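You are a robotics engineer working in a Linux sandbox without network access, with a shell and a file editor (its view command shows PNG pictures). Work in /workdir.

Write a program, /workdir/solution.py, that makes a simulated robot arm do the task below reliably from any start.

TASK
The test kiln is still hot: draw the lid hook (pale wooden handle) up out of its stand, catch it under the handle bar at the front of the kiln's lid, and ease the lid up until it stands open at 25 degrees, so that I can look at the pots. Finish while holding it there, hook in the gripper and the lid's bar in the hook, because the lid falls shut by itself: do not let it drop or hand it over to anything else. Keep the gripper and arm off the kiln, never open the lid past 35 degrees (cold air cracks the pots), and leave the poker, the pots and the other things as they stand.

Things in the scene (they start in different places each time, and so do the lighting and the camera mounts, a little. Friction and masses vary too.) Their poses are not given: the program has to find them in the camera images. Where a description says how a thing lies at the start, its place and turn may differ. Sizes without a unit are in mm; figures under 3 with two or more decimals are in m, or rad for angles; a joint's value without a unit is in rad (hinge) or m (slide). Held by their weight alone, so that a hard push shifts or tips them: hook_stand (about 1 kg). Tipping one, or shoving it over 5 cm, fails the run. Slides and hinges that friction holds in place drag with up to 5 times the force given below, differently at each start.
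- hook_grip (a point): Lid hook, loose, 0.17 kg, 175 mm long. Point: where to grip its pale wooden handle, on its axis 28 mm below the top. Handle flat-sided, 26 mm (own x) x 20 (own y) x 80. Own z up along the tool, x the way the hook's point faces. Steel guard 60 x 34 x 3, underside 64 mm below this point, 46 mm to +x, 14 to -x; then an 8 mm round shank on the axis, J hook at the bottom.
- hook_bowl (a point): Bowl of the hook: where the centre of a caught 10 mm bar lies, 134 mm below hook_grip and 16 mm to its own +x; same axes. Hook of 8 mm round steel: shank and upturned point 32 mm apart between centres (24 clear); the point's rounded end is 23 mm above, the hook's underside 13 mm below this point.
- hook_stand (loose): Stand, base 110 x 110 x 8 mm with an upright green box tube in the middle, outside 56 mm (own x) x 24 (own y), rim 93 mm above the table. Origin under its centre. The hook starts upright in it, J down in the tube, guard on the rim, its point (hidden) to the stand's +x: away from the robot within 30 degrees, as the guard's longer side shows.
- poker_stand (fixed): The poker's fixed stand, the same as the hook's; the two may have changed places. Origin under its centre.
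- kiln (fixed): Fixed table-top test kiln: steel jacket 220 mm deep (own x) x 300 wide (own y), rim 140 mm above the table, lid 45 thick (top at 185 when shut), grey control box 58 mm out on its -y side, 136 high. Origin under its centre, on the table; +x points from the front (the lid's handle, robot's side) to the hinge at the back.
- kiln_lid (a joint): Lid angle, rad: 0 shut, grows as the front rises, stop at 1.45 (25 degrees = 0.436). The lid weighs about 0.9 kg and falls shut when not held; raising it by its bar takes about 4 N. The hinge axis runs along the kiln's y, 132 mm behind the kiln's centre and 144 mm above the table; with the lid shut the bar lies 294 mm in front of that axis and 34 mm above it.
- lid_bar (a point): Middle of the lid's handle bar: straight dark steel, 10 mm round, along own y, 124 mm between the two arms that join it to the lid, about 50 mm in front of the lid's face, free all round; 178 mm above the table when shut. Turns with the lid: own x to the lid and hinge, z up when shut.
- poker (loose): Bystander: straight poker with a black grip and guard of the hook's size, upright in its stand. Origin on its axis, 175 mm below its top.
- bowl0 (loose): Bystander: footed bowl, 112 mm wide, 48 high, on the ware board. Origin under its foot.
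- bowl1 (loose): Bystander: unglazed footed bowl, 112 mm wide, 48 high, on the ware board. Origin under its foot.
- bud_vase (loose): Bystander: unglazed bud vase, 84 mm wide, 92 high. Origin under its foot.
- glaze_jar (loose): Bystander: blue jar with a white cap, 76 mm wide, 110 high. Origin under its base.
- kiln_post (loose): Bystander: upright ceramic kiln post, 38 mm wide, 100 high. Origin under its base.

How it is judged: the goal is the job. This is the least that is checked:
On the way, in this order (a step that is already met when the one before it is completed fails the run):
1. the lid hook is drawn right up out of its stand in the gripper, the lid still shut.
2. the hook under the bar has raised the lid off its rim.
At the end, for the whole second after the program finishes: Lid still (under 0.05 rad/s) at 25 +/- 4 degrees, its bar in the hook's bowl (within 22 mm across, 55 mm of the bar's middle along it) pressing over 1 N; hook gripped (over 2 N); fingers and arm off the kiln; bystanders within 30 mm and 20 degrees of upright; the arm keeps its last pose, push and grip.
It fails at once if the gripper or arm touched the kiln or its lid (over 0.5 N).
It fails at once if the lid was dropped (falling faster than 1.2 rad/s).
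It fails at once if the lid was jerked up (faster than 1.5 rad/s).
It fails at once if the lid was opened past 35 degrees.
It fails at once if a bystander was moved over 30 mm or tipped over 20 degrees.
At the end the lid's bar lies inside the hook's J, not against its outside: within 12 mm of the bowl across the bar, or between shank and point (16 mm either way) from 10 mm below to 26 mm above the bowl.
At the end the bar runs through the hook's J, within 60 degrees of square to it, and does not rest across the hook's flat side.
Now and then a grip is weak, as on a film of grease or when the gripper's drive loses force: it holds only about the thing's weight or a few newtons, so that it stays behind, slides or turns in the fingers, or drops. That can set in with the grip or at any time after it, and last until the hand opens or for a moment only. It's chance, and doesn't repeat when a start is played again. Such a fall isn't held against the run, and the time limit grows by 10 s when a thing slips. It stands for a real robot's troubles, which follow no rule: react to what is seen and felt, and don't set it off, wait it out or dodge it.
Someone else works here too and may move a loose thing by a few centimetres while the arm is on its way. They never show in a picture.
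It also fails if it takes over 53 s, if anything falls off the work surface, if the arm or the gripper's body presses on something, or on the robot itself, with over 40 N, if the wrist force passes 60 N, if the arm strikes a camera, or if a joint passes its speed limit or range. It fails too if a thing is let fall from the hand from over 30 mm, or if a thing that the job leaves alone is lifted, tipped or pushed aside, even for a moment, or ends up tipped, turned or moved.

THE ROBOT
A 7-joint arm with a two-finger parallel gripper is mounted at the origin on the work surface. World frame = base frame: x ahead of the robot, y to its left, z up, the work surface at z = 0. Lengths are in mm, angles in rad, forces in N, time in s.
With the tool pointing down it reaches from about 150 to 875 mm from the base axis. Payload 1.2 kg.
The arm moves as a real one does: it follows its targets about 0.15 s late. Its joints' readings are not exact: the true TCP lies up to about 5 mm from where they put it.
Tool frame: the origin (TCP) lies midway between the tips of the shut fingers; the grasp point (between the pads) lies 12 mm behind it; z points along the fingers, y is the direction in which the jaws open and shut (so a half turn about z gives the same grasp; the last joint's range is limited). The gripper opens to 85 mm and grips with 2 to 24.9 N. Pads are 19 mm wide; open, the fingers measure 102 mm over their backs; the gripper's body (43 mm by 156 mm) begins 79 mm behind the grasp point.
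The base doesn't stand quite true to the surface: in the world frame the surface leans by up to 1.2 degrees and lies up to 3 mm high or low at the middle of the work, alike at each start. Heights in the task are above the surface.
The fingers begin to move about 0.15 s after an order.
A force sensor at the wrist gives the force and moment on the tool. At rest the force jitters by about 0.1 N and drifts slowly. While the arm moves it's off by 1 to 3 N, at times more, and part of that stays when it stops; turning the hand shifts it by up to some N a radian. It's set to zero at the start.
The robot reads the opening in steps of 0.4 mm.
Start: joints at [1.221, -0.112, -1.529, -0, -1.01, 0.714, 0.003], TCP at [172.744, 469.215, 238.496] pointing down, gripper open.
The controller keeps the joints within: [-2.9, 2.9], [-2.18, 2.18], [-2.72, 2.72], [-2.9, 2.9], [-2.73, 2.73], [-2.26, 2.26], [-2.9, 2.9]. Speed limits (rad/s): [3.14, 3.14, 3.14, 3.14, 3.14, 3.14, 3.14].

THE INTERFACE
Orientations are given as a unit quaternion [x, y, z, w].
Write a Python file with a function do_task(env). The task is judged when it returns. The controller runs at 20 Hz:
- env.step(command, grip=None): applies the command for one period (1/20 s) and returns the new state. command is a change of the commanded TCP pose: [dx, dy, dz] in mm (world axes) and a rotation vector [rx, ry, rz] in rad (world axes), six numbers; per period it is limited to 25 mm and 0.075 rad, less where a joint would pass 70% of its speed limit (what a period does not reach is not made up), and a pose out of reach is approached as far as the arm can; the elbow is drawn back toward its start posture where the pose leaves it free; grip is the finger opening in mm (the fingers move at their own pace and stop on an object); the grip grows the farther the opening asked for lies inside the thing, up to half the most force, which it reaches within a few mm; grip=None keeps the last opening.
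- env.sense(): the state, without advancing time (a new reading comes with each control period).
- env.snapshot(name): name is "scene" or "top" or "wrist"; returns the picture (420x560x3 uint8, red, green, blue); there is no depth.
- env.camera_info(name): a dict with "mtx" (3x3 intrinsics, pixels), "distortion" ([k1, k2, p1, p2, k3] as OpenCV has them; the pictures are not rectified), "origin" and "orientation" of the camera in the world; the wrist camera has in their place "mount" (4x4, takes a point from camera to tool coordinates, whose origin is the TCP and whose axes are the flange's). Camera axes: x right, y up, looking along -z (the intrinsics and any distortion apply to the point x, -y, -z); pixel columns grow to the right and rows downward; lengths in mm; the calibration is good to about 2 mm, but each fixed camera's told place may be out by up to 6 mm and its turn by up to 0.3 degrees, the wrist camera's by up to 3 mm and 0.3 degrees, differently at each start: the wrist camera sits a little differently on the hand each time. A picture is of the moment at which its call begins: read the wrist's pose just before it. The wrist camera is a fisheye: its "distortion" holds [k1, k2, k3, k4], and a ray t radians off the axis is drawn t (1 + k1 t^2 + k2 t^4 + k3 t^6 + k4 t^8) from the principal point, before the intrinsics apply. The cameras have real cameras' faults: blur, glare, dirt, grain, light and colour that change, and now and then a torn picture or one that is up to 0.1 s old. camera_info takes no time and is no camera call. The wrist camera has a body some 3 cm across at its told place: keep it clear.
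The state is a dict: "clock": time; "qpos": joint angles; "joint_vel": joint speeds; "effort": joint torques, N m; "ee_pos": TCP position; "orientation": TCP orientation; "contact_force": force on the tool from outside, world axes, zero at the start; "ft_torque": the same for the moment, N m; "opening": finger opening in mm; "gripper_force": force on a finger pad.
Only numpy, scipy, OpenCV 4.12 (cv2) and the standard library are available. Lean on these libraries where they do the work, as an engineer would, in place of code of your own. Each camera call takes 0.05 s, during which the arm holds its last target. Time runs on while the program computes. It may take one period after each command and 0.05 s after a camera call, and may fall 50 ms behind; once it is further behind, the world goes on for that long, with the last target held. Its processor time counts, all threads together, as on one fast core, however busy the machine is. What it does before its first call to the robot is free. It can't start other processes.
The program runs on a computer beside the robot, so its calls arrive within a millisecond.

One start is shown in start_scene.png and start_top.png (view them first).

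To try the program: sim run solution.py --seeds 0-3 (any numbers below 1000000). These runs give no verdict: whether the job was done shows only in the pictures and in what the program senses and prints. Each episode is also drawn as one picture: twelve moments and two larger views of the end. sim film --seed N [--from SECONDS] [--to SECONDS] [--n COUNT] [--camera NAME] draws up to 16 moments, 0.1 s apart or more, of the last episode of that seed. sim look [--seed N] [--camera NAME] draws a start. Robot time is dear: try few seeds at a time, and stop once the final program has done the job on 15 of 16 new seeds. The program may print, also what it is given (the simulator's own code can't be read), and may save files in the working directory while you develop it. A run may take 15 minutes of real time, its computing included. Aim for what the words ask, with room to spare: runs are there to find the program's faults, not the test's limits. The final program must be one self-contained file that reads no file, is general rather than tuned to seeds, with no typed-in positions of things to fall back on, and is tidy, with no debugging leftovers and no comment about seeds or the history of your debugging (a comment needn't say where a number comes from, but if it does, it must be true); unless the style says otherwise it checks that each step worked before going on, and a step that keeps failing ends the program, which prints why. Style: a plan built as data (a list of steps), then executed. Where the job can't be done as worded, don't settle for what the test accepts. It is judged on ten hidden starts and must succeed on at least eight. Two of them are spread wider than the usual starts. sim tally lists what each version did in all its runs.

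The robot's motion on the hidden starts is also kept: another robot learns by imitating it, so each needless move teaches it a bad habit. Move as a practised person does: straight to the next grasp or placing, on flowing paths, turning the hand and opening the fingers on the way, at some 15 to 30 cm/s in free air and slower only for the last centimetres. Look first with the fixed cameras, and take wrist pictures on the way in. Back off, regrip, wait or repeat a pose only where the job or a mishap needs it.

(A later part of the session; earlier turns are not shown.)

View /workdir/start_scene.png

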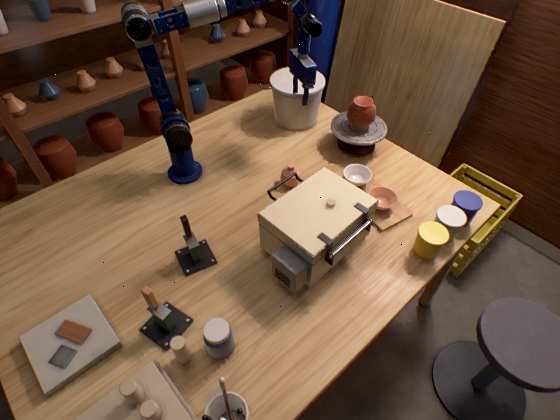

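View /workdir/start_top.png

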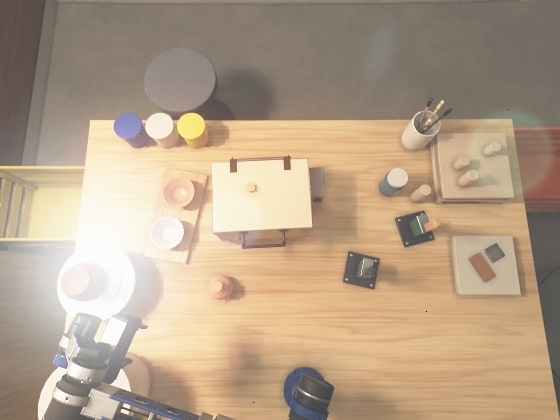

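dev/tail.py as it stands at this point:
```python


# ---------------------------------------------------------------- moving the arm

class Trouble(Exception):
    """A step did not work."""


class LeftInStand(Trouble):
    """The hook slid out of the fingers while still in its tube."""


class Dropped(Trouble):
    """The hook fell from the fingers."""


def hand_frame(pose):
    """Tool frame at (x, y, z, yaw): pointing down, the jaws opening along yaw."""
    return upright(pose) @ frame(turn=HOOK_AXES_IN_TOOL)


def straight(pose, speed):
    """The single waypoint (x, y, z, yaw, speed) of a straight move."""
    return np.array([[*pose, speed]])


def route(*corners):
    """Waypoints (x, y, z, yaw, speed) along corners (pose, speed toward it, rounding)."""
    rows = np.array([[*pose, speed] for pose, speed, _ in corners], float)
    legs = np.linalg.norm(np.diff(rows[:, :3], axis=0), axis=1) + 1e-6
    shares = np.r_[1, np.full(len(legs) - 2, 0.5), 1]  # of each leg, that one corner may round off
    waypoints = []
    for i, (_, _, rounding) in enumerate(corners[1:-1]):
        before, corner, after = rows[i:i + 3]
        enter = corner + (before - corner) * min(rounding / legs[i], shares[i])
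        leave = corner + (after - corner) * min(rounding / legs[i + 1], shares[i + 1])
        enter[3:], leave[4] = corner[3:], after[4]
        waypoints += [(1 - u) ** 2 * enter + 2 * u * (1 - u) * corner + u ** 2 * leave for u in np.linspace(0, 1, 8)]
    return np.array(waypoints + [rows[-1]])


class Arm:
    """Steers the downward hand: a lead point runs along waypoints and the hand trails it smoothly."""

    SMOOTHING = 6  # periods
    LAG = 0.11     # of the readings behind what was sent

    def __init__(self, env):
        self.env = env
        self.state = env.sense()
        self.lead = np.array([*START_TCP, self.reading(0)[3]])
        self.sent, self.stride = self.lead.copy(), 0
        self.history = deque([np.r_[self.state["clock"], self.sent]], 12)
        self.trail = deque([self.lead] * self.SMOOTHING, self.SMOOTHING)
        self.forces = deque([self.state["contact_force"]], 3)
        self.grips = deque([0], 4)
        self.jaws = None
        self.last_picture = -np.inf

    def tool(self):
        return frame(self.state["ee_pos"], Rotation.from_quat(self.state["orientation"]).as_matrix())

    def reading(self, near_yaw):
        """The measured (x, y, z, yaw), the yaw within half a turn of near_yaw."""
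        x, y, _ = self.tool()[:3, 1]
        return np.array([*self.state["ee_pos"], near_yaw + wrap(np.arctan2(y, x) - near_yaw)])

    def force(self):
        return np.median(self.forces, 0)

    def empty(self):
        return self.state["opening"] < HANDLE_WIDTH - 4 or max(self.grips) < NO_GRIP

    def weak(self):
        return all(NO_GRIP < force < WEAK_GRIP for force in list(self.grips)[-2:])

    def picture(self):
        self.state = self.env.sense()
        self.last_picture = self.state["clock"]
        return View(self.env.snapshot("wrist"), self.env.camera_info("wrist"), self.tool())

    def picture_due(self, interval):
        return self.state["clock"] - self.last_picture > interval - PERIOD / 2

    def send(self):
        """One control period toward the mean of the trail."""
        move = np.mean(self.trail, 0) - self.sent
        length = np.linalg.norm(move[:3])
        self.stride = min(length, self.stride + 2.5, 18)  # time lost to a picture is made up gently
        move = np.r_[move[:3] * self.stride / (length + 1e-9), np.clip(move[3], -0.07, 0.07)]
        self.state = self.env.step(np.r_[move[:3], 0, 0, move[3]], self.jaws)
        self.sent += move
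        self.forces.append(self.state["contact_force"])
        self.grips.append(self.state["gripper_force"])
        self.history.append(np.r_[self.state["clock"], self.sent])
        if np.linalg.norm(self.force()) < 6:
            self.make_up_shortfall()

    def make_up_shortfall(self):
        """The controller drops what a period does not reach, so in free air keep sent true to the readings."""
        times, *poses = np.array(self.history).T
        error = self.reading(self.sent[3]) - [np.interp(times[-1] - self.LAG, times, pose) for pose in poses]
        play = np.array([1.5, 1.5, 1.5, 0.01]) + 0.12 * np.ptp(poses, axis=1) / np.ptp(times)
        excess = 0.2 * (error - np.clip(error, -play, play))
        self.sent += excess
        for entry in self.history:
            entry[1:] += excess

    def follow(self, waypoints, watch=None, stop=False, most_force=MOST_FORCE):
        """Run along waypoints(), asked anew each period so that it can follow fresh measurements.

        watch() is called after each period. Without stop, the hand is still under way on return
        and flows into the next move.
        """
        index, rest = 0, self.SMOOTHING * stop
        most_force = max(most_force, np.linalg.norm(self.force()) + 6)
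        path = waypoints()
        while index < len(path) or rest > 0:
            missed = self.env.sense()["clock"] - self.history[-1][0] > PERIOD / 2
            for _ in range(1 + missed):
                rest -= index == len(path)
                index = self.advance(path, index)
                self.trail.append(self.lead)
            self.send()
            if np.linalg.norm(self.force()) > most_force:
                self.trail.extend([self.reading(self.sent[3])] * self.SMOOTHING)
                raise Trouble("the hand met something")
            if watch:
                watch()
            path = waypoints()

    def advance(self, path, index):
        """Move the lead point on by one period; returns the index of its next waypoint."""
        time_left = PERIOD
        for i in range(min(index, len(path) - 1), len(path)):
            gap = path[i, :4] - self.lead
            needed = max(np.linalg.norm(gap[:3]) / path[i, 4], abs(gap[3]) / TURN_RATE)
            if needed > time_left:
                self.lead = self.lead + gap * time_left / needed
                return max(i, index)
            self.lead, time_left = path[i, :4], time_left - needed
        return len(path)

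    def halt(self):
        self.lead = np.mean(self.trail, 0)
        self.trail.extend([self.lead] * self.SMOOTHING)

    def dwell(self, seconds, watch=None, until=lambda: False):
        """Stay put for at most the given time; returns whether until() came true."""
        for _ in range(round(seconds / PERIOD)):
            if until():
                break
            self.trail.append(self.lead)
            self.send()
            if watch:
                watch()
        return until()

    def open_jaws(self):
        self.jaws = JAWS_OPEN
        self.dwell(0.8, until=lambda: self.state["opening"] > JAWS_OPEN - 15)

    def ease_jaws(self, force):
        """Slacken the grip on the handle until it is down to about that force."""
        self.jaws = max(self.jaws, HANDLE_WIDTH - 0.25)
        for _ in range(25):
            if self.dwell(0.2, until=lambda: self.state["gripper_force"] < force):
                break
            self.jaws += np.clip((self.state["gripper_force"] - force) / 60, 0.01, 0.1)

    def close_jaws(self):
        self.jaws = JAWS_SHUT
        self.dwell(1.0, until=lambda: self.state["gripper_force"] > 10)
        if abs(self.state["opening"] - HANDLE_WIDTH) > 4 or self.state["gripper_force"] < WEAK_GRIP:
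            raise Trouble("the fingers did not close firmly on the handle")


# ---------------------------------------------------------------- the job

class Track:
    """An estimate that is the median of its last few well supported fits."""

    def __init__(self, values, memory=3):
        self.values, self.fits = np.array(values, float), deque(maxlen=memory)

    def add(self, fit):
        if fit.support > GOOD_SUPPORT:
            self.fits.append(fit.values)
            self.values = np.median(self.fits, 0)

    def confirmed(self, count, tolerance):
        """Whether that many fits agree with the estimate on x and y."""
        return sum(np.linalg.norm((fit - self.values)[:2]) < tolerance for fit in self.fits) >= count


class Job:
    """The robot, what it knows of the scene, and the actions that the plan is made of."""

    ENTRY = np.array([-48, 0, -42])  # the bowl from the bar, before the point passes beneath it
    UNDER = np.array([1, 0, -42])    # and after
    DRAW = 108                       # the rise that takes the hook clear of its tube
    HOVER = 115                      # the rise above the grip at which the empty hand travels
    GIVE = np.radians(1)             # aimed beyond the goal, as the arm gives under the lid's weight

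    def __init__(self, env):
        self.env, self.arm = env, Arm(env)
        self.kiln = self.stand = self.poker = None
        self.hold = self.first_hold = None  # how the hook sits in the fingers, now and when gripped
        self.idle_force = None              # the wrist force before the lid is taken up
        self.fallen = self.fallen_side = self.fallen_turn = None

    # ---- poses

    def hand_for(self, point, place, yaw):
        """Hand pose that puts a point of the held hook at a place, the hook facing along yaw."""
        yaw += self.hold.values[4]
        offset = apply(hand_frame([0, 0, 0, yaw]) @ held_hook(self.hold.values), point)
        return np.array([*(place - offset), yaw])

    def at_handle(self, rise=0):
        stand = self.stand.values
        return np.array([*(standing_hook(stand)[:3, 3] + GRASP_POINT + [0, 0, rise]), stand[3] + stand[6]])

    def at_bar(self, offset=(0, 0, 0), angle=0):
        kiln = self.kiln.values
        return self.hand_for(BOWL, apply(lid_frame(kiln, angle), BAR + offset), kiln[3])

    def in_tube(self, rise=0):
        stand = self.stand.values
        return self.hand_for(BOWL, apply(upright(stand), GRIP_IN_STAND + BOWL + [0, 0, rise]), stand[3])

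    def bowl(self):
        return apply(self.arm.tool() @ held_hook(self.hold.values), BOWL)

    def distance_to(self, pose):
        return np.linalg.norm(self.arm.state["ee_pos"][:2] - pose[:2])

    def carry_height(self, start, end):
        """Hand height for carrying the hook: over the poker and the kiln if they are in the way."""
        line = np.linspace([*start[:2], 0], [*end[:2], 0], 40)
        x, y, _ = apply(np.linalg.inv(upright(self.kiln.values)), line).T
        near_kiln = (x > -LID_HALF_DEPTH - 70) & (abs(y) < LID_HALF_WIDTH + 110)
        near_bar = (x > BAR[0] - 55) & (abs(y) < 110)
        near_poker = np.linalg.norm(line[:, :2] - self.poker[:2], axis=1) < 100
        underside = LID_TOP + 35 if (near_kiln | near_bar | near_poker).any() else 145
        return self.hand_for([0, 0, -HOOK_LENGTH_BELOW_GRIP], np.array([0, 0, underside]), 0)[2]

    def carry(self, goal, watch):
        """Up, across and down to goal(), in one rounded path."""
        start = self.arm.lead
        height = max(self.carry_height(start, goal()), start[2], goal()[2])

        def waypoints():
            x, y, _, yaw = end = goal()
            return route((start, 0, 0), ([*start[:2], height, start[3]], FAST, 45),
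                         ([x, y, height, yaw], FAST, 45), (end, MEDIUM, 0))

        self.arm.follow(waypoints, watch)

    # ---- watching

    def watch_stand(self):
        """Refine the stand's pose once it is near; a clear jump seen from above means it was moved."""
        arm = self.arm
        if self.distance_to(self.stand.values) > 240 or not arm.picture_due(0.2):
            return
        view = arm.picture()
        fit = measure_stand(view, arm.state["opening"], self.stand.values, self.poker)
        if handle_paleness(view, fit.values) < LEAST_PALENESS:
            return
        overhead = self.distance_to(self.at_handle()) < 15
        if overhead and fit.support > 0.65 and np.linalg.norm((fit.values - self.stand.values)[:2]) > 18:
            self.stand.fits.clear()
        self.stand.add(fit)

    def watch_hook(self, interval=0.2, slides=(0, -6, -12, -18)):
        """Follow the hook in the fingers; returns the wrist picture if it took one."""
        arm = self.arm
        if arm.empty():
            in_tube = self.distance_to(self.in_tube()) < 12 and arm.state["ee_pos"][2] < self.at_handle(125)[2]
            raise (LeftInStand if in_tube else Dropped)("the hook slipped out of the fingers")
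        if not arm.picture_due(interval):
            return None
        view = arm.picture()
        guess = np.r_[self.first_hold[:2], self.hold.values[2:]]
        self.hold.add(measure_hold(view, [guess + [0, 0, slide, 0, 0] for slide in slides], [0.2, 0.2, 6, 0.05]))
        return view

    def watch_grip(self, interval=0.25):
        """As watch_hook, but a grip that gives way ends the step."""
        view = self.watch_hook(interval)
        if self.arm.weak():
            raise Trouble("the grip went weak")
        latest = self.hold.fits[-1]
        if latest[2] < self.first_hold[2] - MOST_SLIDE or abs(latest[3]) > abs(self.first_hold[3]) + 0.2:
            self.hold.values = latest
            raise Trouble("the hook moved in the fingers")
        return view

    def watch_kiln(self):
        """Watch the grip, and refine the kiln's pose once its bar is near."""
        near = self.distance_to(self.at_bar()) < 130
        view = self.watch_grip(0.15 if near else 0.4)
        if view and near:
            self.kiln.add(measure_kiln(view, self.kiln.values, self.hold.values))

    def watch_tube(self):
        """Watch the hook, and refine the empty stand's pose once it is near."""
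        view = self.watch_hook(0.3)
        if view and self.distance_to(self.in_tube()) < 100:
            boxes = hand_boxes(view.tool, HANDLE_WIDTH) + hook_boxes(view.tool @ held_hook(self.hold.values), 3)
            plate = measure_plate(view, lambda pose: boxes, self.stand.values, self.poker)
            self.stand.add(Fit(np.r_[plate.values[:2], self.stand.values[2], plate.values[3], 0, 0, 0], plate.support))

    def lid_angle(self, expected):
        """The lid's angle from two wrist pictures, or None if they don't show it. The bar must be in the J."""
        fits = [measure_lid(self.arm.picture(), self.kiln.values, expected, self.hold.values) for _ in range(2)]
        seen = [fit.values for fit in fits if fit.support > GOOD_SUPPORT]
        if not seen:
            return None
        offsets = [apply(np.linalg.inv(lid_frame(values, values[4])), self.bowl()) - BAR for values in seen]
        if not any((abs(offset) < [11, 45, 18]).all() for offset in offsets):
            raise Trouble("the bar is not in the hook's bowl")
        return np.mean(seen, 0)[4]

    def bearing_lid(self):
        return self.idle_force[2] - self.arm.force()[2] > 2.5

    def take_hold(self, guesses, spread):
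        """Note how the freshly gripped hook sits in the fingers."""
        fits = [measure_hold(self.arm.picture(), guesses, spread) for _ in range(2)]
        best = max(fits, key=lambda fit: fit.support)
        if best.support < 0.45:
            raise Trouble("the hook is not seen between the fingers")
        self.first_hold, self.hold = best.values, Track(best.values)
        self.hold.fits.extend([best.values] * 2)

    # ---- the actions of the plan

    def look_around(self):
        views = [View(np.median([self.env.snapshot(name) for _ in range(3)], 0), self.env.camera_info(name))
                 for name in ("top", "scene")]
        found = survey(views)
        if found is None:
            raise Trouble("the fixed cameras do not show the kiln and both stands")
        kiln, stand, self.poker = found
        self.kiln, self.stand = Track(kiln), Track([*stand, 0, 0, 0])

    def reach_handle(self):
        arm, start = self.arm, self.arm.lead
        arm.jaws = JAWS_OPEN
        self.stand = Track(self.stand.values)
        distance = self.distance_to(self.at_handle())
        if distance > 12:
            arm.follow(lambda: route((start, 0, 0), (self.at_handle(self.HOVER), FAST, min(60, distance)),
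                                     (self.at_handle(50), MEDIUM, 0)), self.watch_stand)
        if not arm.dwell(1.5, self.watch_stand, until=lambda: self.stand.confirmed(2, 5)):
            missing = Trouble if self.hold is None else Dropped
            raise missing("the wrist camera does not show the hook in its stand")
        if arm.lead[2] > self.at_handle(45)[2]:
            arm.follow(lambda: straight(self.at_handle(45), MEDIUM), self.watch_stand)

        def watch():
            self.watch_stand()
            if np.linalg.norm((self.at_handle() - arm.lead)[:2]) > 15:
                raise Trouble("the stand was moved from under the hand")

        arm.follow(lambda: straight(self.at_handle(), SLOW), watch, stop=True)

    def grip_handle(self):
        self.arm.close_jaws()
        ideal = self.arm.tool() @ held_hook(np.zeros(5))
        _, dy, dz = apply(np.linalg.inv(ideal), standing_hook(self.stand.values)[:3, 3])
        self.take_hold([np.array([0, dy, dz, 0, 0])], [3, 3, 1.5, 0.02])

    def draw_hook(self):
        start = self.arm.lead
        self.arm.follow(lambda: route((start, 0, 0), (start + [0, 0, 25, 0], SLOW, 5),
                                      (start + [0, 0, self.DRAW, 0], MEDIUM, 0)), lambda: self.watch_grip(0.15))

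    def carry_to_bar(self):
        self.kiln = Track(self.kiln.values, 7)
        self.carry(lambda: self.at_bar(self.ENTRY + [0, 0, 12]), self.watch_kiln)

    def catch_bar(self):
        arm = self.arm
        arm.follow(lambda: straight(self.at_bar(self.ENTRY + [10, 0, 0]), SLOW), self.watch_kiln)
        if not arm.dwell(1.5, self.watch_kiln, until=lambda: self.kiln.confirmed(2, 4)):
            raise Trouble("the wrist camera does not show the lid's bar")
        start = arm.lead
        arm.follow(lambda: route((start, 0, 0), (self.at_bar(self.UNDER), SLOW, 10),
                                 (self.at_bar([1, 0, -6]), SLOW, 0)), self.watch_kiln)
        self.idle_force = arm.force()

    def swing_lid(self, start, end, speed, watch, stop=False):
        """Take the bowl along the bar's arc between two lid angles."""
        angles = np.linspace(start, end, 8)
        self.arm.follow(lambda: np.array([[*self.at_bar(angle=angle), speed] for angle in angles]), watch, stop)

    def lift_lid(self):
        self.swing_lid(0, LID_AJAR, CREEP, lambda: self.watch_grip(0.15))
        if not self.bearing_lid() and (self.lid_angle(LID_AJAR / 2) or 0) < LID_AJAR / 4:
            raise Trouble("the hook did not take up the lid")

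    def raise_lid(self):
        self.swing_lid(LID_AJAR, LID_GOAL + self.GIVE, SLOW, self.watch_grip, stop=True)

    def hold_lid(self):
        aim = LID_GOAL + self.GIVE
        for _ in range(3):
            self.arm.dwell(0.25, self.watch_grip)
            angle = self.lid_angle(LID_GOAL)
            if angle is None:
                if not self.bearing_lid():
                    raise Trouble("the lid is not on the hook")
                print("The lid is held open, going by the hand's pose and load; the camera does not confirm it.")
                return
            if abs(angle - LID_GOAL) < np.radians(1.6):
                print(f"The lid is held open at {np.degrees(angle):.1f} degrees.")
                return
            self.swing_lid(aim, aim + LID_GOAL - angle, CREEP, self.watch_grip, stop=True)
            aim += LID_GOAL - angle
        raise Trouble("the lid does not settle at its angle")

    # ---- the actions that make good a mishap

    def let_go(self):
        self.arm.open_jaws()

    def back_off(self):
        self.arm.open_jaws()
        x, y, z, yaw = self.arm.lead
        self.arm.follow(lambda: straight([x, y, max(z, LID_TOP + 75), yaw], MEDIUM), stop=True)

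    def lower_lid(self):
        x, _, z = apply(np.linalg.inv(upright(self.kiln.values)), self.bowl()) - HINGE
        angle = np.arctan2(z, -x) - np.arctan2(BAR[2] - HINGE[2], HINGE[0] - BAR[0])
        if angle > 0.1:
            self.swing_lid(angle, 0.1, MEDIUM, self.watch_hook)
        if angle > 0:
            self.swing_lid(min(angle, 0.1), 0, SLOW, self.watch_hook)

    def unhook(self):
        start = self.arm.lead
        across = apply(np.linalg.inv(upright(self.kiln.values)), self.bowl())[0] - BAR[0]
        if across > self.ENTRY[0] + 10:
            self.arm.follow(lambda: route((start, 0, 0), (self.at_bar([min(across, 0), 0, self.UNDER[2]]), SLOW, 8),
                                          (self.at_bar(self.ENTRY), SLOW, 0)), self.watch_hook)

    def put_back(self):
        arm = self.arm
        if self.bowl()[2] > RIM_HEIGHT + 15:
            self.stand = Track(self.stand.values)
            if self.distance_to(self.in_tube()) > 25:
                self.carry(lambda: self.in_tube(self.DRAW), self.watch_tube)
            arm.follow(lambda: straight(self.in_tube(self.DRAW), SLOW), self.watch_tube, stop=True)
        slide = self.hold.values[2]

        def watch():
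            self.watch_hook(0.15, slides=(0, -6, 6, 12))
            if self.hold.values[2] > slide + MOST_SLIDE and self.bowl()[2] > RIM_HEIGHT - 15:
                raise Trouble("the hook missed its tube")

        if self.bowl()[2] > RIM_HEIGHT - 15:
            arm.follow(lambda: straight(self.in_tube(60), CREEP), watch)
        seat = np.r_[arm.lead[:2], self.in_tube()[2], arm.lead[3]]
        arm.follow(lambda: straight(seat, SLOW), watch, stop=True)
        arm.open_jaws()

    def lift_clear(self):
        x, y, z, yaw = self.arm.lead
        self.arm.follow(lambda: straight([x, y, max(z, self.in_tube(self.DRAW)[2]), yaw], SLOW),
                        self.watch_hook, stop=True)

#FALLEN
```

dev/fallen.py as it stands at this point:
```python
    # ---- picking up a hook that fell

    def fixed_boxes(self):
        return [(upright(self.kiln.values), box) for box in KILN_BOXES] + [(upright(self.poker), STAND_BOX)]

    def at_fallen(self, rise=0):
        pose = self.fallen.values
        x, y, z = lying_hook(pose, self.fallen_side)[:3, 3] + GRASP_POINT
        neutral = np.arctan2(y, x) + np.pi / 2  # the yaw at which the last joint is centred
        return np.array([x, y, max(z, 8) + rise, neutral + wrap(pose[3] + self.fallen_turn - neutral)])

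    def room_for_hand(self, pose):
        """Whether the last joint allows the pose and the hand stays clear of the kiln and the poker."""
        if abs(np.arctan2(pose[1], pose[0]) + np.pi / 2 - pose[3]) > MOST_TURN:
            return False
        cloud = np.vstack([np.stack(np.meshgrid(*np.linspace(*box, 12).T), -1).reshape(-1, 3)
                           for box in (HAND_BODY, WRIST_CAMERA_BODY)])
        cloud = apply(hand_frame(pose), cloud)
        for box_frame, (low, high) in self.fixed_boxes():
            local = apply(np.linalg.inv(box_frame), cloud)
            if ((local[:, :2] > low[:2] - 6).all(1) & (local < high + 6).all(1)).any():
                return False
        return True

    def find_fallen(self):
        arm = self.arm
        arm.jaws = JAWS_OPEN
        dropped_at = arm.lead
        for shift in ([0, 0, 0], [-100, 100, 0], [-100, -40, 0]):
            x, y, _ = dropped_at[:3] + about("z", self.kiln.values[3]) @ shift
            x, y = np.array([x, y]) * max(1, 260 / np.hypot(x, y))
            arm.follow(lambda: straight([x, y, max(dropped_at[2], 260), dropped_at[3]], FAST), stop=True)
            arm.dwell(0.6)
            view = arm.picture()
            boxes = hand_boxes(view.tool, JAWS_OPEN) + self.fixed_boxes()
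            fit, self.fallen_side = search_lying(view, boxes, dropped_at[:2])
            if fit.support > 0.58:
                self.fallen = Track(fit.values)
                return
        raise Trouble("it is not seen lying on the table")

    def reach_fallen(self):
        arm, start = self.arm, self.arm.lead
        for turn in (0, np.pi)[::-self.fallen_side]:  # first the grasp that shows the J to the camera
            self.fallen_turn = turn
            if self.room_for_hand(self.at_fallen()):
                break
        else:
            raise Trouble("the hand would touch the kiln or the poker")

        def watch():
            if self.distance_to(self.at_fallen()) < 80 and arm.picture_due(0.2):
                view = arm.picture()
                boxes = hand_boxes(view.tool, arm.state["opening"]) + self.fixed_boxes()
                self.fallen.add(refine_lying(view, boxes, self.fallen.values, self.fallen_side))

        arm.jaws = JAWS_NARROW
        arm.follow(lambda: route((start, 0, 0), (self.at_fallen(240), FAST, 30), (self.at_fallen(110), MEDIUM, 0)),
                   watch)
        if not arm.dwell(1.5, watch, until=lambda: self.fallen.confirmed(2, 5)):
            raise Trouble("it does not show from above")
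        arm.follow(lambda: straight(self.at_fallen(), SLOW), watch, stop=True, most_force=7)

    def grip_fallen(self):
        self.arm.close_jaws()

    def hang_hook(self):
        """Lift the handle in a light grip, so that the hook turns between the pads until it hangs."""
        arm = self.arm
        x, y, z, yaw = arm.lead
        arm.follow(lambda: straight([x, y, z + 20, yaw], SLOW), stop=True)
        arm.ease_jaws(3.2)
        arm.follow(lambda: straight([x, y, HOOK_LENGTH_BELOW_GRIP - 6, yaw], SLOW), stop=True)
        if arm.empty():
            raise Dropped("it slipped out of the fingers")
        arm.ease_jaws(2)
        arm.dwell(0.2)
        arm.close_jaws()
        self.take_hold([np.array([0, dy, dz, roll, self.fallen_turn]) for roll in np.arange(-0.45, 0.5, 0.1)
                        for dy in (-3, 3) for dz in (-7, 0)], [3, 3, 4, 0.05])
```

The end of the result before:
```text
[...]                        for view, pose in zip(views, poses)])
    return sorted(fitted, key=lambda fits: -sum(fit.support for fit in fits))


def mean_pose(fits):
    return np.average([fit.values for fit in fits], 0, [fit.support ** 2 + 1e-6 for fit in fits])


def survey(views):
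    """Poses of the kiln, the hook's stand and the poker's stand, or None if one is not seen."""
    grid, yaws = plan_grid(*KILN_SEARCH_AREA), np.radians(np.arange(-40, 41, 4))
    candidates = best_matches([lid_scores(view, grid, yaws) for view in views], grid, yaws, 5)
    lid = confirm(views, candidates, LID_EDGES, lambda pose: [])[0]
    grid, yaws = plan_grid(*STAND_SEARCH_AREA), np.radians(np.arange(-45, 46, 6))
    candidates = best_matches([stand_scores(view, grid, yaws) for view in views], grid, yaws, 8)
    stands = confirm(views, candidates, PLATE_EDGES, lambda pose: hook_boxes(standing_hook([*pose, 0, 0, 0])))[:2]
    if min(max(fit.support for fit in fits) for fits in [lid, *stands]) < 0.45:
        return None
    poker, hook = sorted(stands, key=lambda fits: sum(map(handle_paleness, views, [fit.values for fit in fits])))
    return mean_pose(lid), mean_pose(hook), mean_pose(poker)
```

```bash
cd /workdir && python3 - <<'P'
import re
t=open('dev/tail.py').read()
t=t.replace('''        self.history = deque([np.r_[self.state["clock"], self.sent]], 12)
''','''        self.history, self.last_sent = deque(maxlen=12), 0.0
''')
t=t.replace('''    def picture_due(self, interval):
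        return self''','''    def picture_due(self, interval):
        """Whether that time has passed since the last picture; more must at speed, as each checks the arm."""
        if self.stride > 9:
            interval = max(interval, 0.5)
        return self''')
t=t.replace('''        self.history.append(np.r_[self.state["clock"], self.sent])
        if np.linalg.norm(self.force()) < 6:
''','''        self.last_sent = self.state["clock"]
        self.history.append(np.r_[self.last_sent, self.sent])
        if len(self.history) == self.history.maxlen and np.linalg.norm(self.force()) < 6:
''')
t=t.replace('self.env.sense()["clock"] - self.history[-1][0] > PERIOD / 2','self.env.sense()["clock"] - self.last_sent > PERIOD / 2')
open('dev/tail.py','w').write(t)

f=open('dev/fallen.py').read()
old=f[f.index('    def find_fallen'):f.index('    def reach_fallen')]
new='''    def find_fallen(self):
        """Look from up to three places, until one view is clear or two agree."""
        arm = self.arm
        arm.jaws = JAWS_OPEN
        dropped_at, seen = arm.lead, []
        for shift in ([0, 0, 0], [-100, 100, 0], [-100, -40, 0]):
            x, y, _ = dropped_at[:3] + about("z", self.kiln.values[3]) @ shift
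            x, y = np.array([x, y]) * max(1, 260 / np.hypot(x, y))
            arm.follow(lambda: straight([x, y, max(dropped_at[2], 260), dropped_at[3]], FAST), stop=True)
            arm.dwell(0.6)
            view = arm.picture()
            boxes = hand_boxes(view.tool, JAWS_OPEN) + self.fixed_boxes()
            fit, side = search_lying(view, boxes, dropped_at[:2])
            if fit.support > 0.33:
                agreed = any(np.linalg.norm((fit.values - other)[:2]) < 12 and abs(wrap(fit.values[3] - other[3])) < 0.2
                             for other in seen)
                if agreed or fit.support > 0.56:
                    self.fallen, self.fallen_side = Track(fit.values), side
                    return
                seen.append(fit.values)
        raise Trouble("it is not seen lying on the table")

'''
f=f.replace(old,new)
open('dev/fallen.py','w').write(f)
P
cat dev/inj.py | head -40; cat dev/mkinj.py; sed -n 1,60p dev/show.py; cat dev/sum.py; sim tally
```

```text

_T={'1086.51': ('carry_to_bar', 1.3, 31.0)}
_st=dict(t=None,done=False)
def INJECT(e,grip):
    ph,dl,op=_T.get('%.2f'%e.camera_info('scene')['origin'][0],('',0,0)); t=e.sense()['clock']
    if _st['t'] is None and e.phase==ph and t-e.t0>=dl: _st['t']=t
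    if _st['t'] is None or _st['done']: return grip
    if grip>40 or (op>27 and t-_st['t']>.2): _st['done']=True; return grip
    return op
import sys,pickle
# seed:phase:delay:opening
T={}
for a in sys.argv[1:]:
    sd,ph,dl,op=a.split(':'); T['%.2f'%pickle.load(open(f'dev/s{sd}.pkl','rb'))['scene'][1]['origin'][0]]=(ph,float(dl),float(op))
open('dev/inj.py','w').write(f'''
_T={T!r}
_st=dict(t=None,done=False)
def INJECT(e,grip):
    ph,dl,op=_T.get('%.2f'%e.camera_info('scene')['origin'][0],('',0,0)); t=e.sense()['clock']
    if _st['t'] is None and e.phase==ph and t-e.t0>=dl: _st['t']=t
    if _st['t'] is None or _st['done']: return grip
    if grip>40 or (op>27 and t-_st['t']>.2): _st['done']=True; return grip
    return op
''')
import pickle,sys,numpy as np
np.set_printoptions(precision=2,suppress=True,linewidth=220)
d=pickle.load(open(f'dev/r{sys.argv[1]}.pkl','rb')); a,b=(float(x) for x in (sys.argv[2:4] or (0,99))); k=int(sys.argv[4]) if len(sys.argv)>4 else 0
rows=[]
for i,p in enumerate(d['pics']):
    if p['fits']: rows.append((p['s']['clock'],f"pic{i} {p['phase']} {p['s']['ee_pos'].round()} "+' '.join(f"{n[8:]} {f[0]} {f[1]:.2f}" for n,f in p['fits'] if f)))
if k:
  for s,c,g,ph,t in d['log'][::k]: rows.append((s['clock'],f"     {ph} {s['ee_pos'].round(1)} e{(s['ee_pos']-t[:3]).round(1)} v{np.linalg.norm(c[:3]):.1f} F{s['contact_force']} T{s['ft_torque']} {s['opening']:.1f} {s['gripper_force']:.1f}"))
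for t,r in sorted(rows):
    if a<=t<=b: print('%.2f'%t,r)
import pickle,sys,numpy as np
np.set_printoptions(precision=2,suppress=True,linewidth=220)
for sd in sys.argv[1:]:
    d=pickle.load(open(f'dev/r{sd}.pkl','rb'))
    F=lambda n:[f for p in d['pics'] for m,f in p['fits'] if m==n and f]
    S,H,L=F('measure_stand'),F('measure_hold'),F('measure_kiln')
    g=lambda A:(np.array([a[0] for a in A]),np.array([a[1] for a in A]))
    L=[x for x in L if x[1]>0]; (S,s),(H,h),(L,l)=g(S),g(H),g(L)
    e=[(x[0]['ee_pos']-x[4][:3]) for x in d['log'] if x[3]=='grip_handle']
    print(sd,'stand n%d sup %.2f/%.2f range'%(len(s),s.min(),np.median(s)),np.ptp(S[:,:3],axis=0).round(),'hold sup %.2f/%.2f dz %.1f [%.1f %.1f] roll %.2f'%(h.min(),np.median(h),H[0,2],H[:,2].min()-H[0,2],H[:,2].max()-H[0,2],abs(H[:,3]).max()),'lid n%d sup %.2f'%(len(l),l.min()),np.ptp(L[:,:3],axis=0).round(),'e',e[3].round(1))
version 1, dev/probe.py: 2 runs, on seeds 0-1; peak wrist force 0 N, highest fall 0 mm, largest shift of a thing to be left alone 0 mm
version 2, dev/probe.py: 48 runs, on seeds 0-47; peak wrist force 0 N, highest fall 0 mm, largest shift of a thing to be left alone 0 mm
version 3, dev/explore.py: 1 runs, on seeds 7; peak wrist force 6 N, highest fall 0 mm, largest shift of a thing to be left alone 0 mm
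version 4, dev/rec.py: 4 runs, on seeds 0-3; peak wrist force 9 N, highest fall 0 mm, largest shift of a thing to be left alone 0 mm
version 5, dev/rec.py: 12 runs, on seeds 4-15; peak wrist force 8 N, highest fall 0 mm, largest shift of a thing to be left alone 0 mm
version 6, dev/rec.py: 6 runs, on seeds 16-21; peak wrist force 7 N, highest fall 183 mm, largest shift of a thing to be left alone 7 mm
version 7, dev/rec.py: 2 runs, on seeds 16-17; peak wrist force 13 N, highest fall 173 mm, largest shift of a thing to be left alone 0 mm
version 8, dev/rec.py: 4 runs, on seeds 16-19; peak wrist force 30 N, highest fall 189 mm, largest shift of a thing to be left alone 2 mm
version 9, dev/rec.py: 6 runs, on seeds 17-22; peak wrist force 7 N, highest fall 103 mm, largest shift of a thing to be left alone 3 mm
version 10, dev/rec.py: 8 runs, on seeds 24-31; peak wrist force 0 N, highest fall 0 mm, largest shift of a thing to be left alone 0 mm
version 11, dev/rec.py: 4 runs, on seeds 24-27; peak wrist force 35 N, highest fall 111 mm, largest shift of a thing to be left alone 0 mm
version 12, dev/rec.py: 5 runs, on seeds 28-32; peak wrist force 7 N, highest fall 110 mm, largest shift of a thing to be left alone 20 mm
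The program as it stands hasn't run.
```

```bash
cd /workdir && grep -v KEY dev/all.log | tail -45 | cut -c1-400
```

```text
seed 28: ran (47.63 s, 7.58 s of it while the program computed)
  peaks (forces smoothed over 0.04 s; joint_speed as a share of its limit): {'wrist_N': 7.16, 'joint_speed': 0.43}
  printed:
    Could not carry the hook to the lid's bar: the hook slipped out of the fingers. Trying again.
    Could not find the fallen hook: it is not seen lying on the table. Trying again.
    Could not find the fallen hook: it is not seen lying on the table. Trying again.
    Could not find the fallen hook: it is not seen lying on the table. Trying again.
    The lid is held open at 26.0 degrees.
    stand - survey: [(4.6, [7, -15])]
    reach_handle@0.0 grip_handle@5.5 draw_hook@6.0 carry_to_bar@6.9 find_fallen@8.7 back_off@13.9 find_fallen@14.9 back_off@20.2 find_fallen@21.1 back_off@26.7 find_fallen@27.6 reach_fallen@30.7 grip_fallen@35.1 hang_hook@35.5 carry_to_bar@40.0 catch_bar@42.0 lift_lid@43.2 raise_lid@44.0 hold_lid@45.7
    end t=46.1 F [-0.8  1.1 -6. ] grip 25.9 12.5 hold [ 0.65  3.86 -6.53 -0.18  3.14] first [ 0.67  3.89 -3.02 -0.22  3.14]
seed 29: ran (14.36 s, 0.51 s of it while the program computed)
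  peaks (forces smoothed over 0.04 s; joint_speed as a share of its limit): {'wrist_N': 6.57, 'joint_speed': 0.29}
  printed:
    The lid is held open at 24.8 degrees.
    stand - survey: []
    reach_handle@0.0 grip_handle@5.3 draw_hook@5.8 carry_to_bar@6.7 catch_bar@8.8 lift_lid@10.0 raise_lid@10.8 hold_lid@12.5
    end t=12.9 F [-3.8 -1.9 -5.5] grip 25.9 12.5 hold [ 0.48  0.03 -0.94 -0.01 -0.  ] first [ 0.46  0.07 -1.23 -0.01  0.  ]
seed 30: ran (13.58 s, 0.58 s of it while the program computed)
  peaks (forces smoothed over 0.04 s; joint_speed as a share of its limit): {'wrist_N': 6.39, 'joint_speed': 0.25}
  printed:
    The lid is held open at 25.8 degrees.
    stand - survey: []
    reach_handle@0.0 grip_handle@4.8 draw_hook@5.4 carry_to_bar@6.3 catch_bar@7.8 lift_lid@9.1 raise_lid@9.9 hold_lid@11.7
    end t=12.1 F [-1.  -0.6 -5.4] grip 25.9 12.5 hold [ 0.76 -0.95 -3.07  0.04  0.  ] first [ 0.84 -0.95 -1.58  0.01  0.  ]
seed 31: ran (15.2 s, 0.55 s of it while the program computed)
  peaks (forces smoothed over 0.04 s; joint_speed as a share of its limit): {'wrist_N': 6.19, 'joint_speed': 0.28}
  printed:
    The lid is held open at 24.9 degrees.
    stand - survey: [(3.8, [-13, -16])]
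    reach_handle@0.0 grip_handle@5.5 draw_hook@6.1 carry_to_bar@7.0 catch_bar@9.7 lift_lid@10.8 raise_lid@11.6 hold_lid@13.3
    end t=13.8 F [-1.9 -1.  -4.8] grip 25.9 12.4 hold [-1.63 -0.29 -2.55 -0.03 -0.  ] first [-1.52 -0.29 -1.44 -0.    0.  ]
seed 32: ran (14.61 s, 0.31 s of it while the program computed)
  peaks (forces smoothed over 0.04 s; joint_speed as a share of its limit): {'wrist_N': 6.34, 'joint_speed': 0.35}
  printed:
    The lid is held open at 24.8 degrees.
    stand - survey: []
    reach_handle@0.0 grip_handle@4.9 draw_hook@5.4 carry_to_bar@6.3 catch_bar@9.1 lift_lid@10.2 raise_lid@11.0 hold_lid@12.8
    end t=13.2 F [-1.1  1.8 -4.8] grip 25.9 12.5 hold [ 0.98  0.09 -2.18 -0.01  0.  ] first [ 1.01  0.1  -1.82  0.   -0.  ]
seed 28 drawn, picture: /workdir/pics/film_102_28.png
seed 29 drawn, picture: /workdir/pics/film_102_29.png
seed 30 drawn, picture: /workdir/pics/film_102_30.png
seed 31 drawn, picture: /workdir/pics/film_102_31.png
seed 32 drawn, picture: /workdir/pics/film_102_32.png
5 run
```

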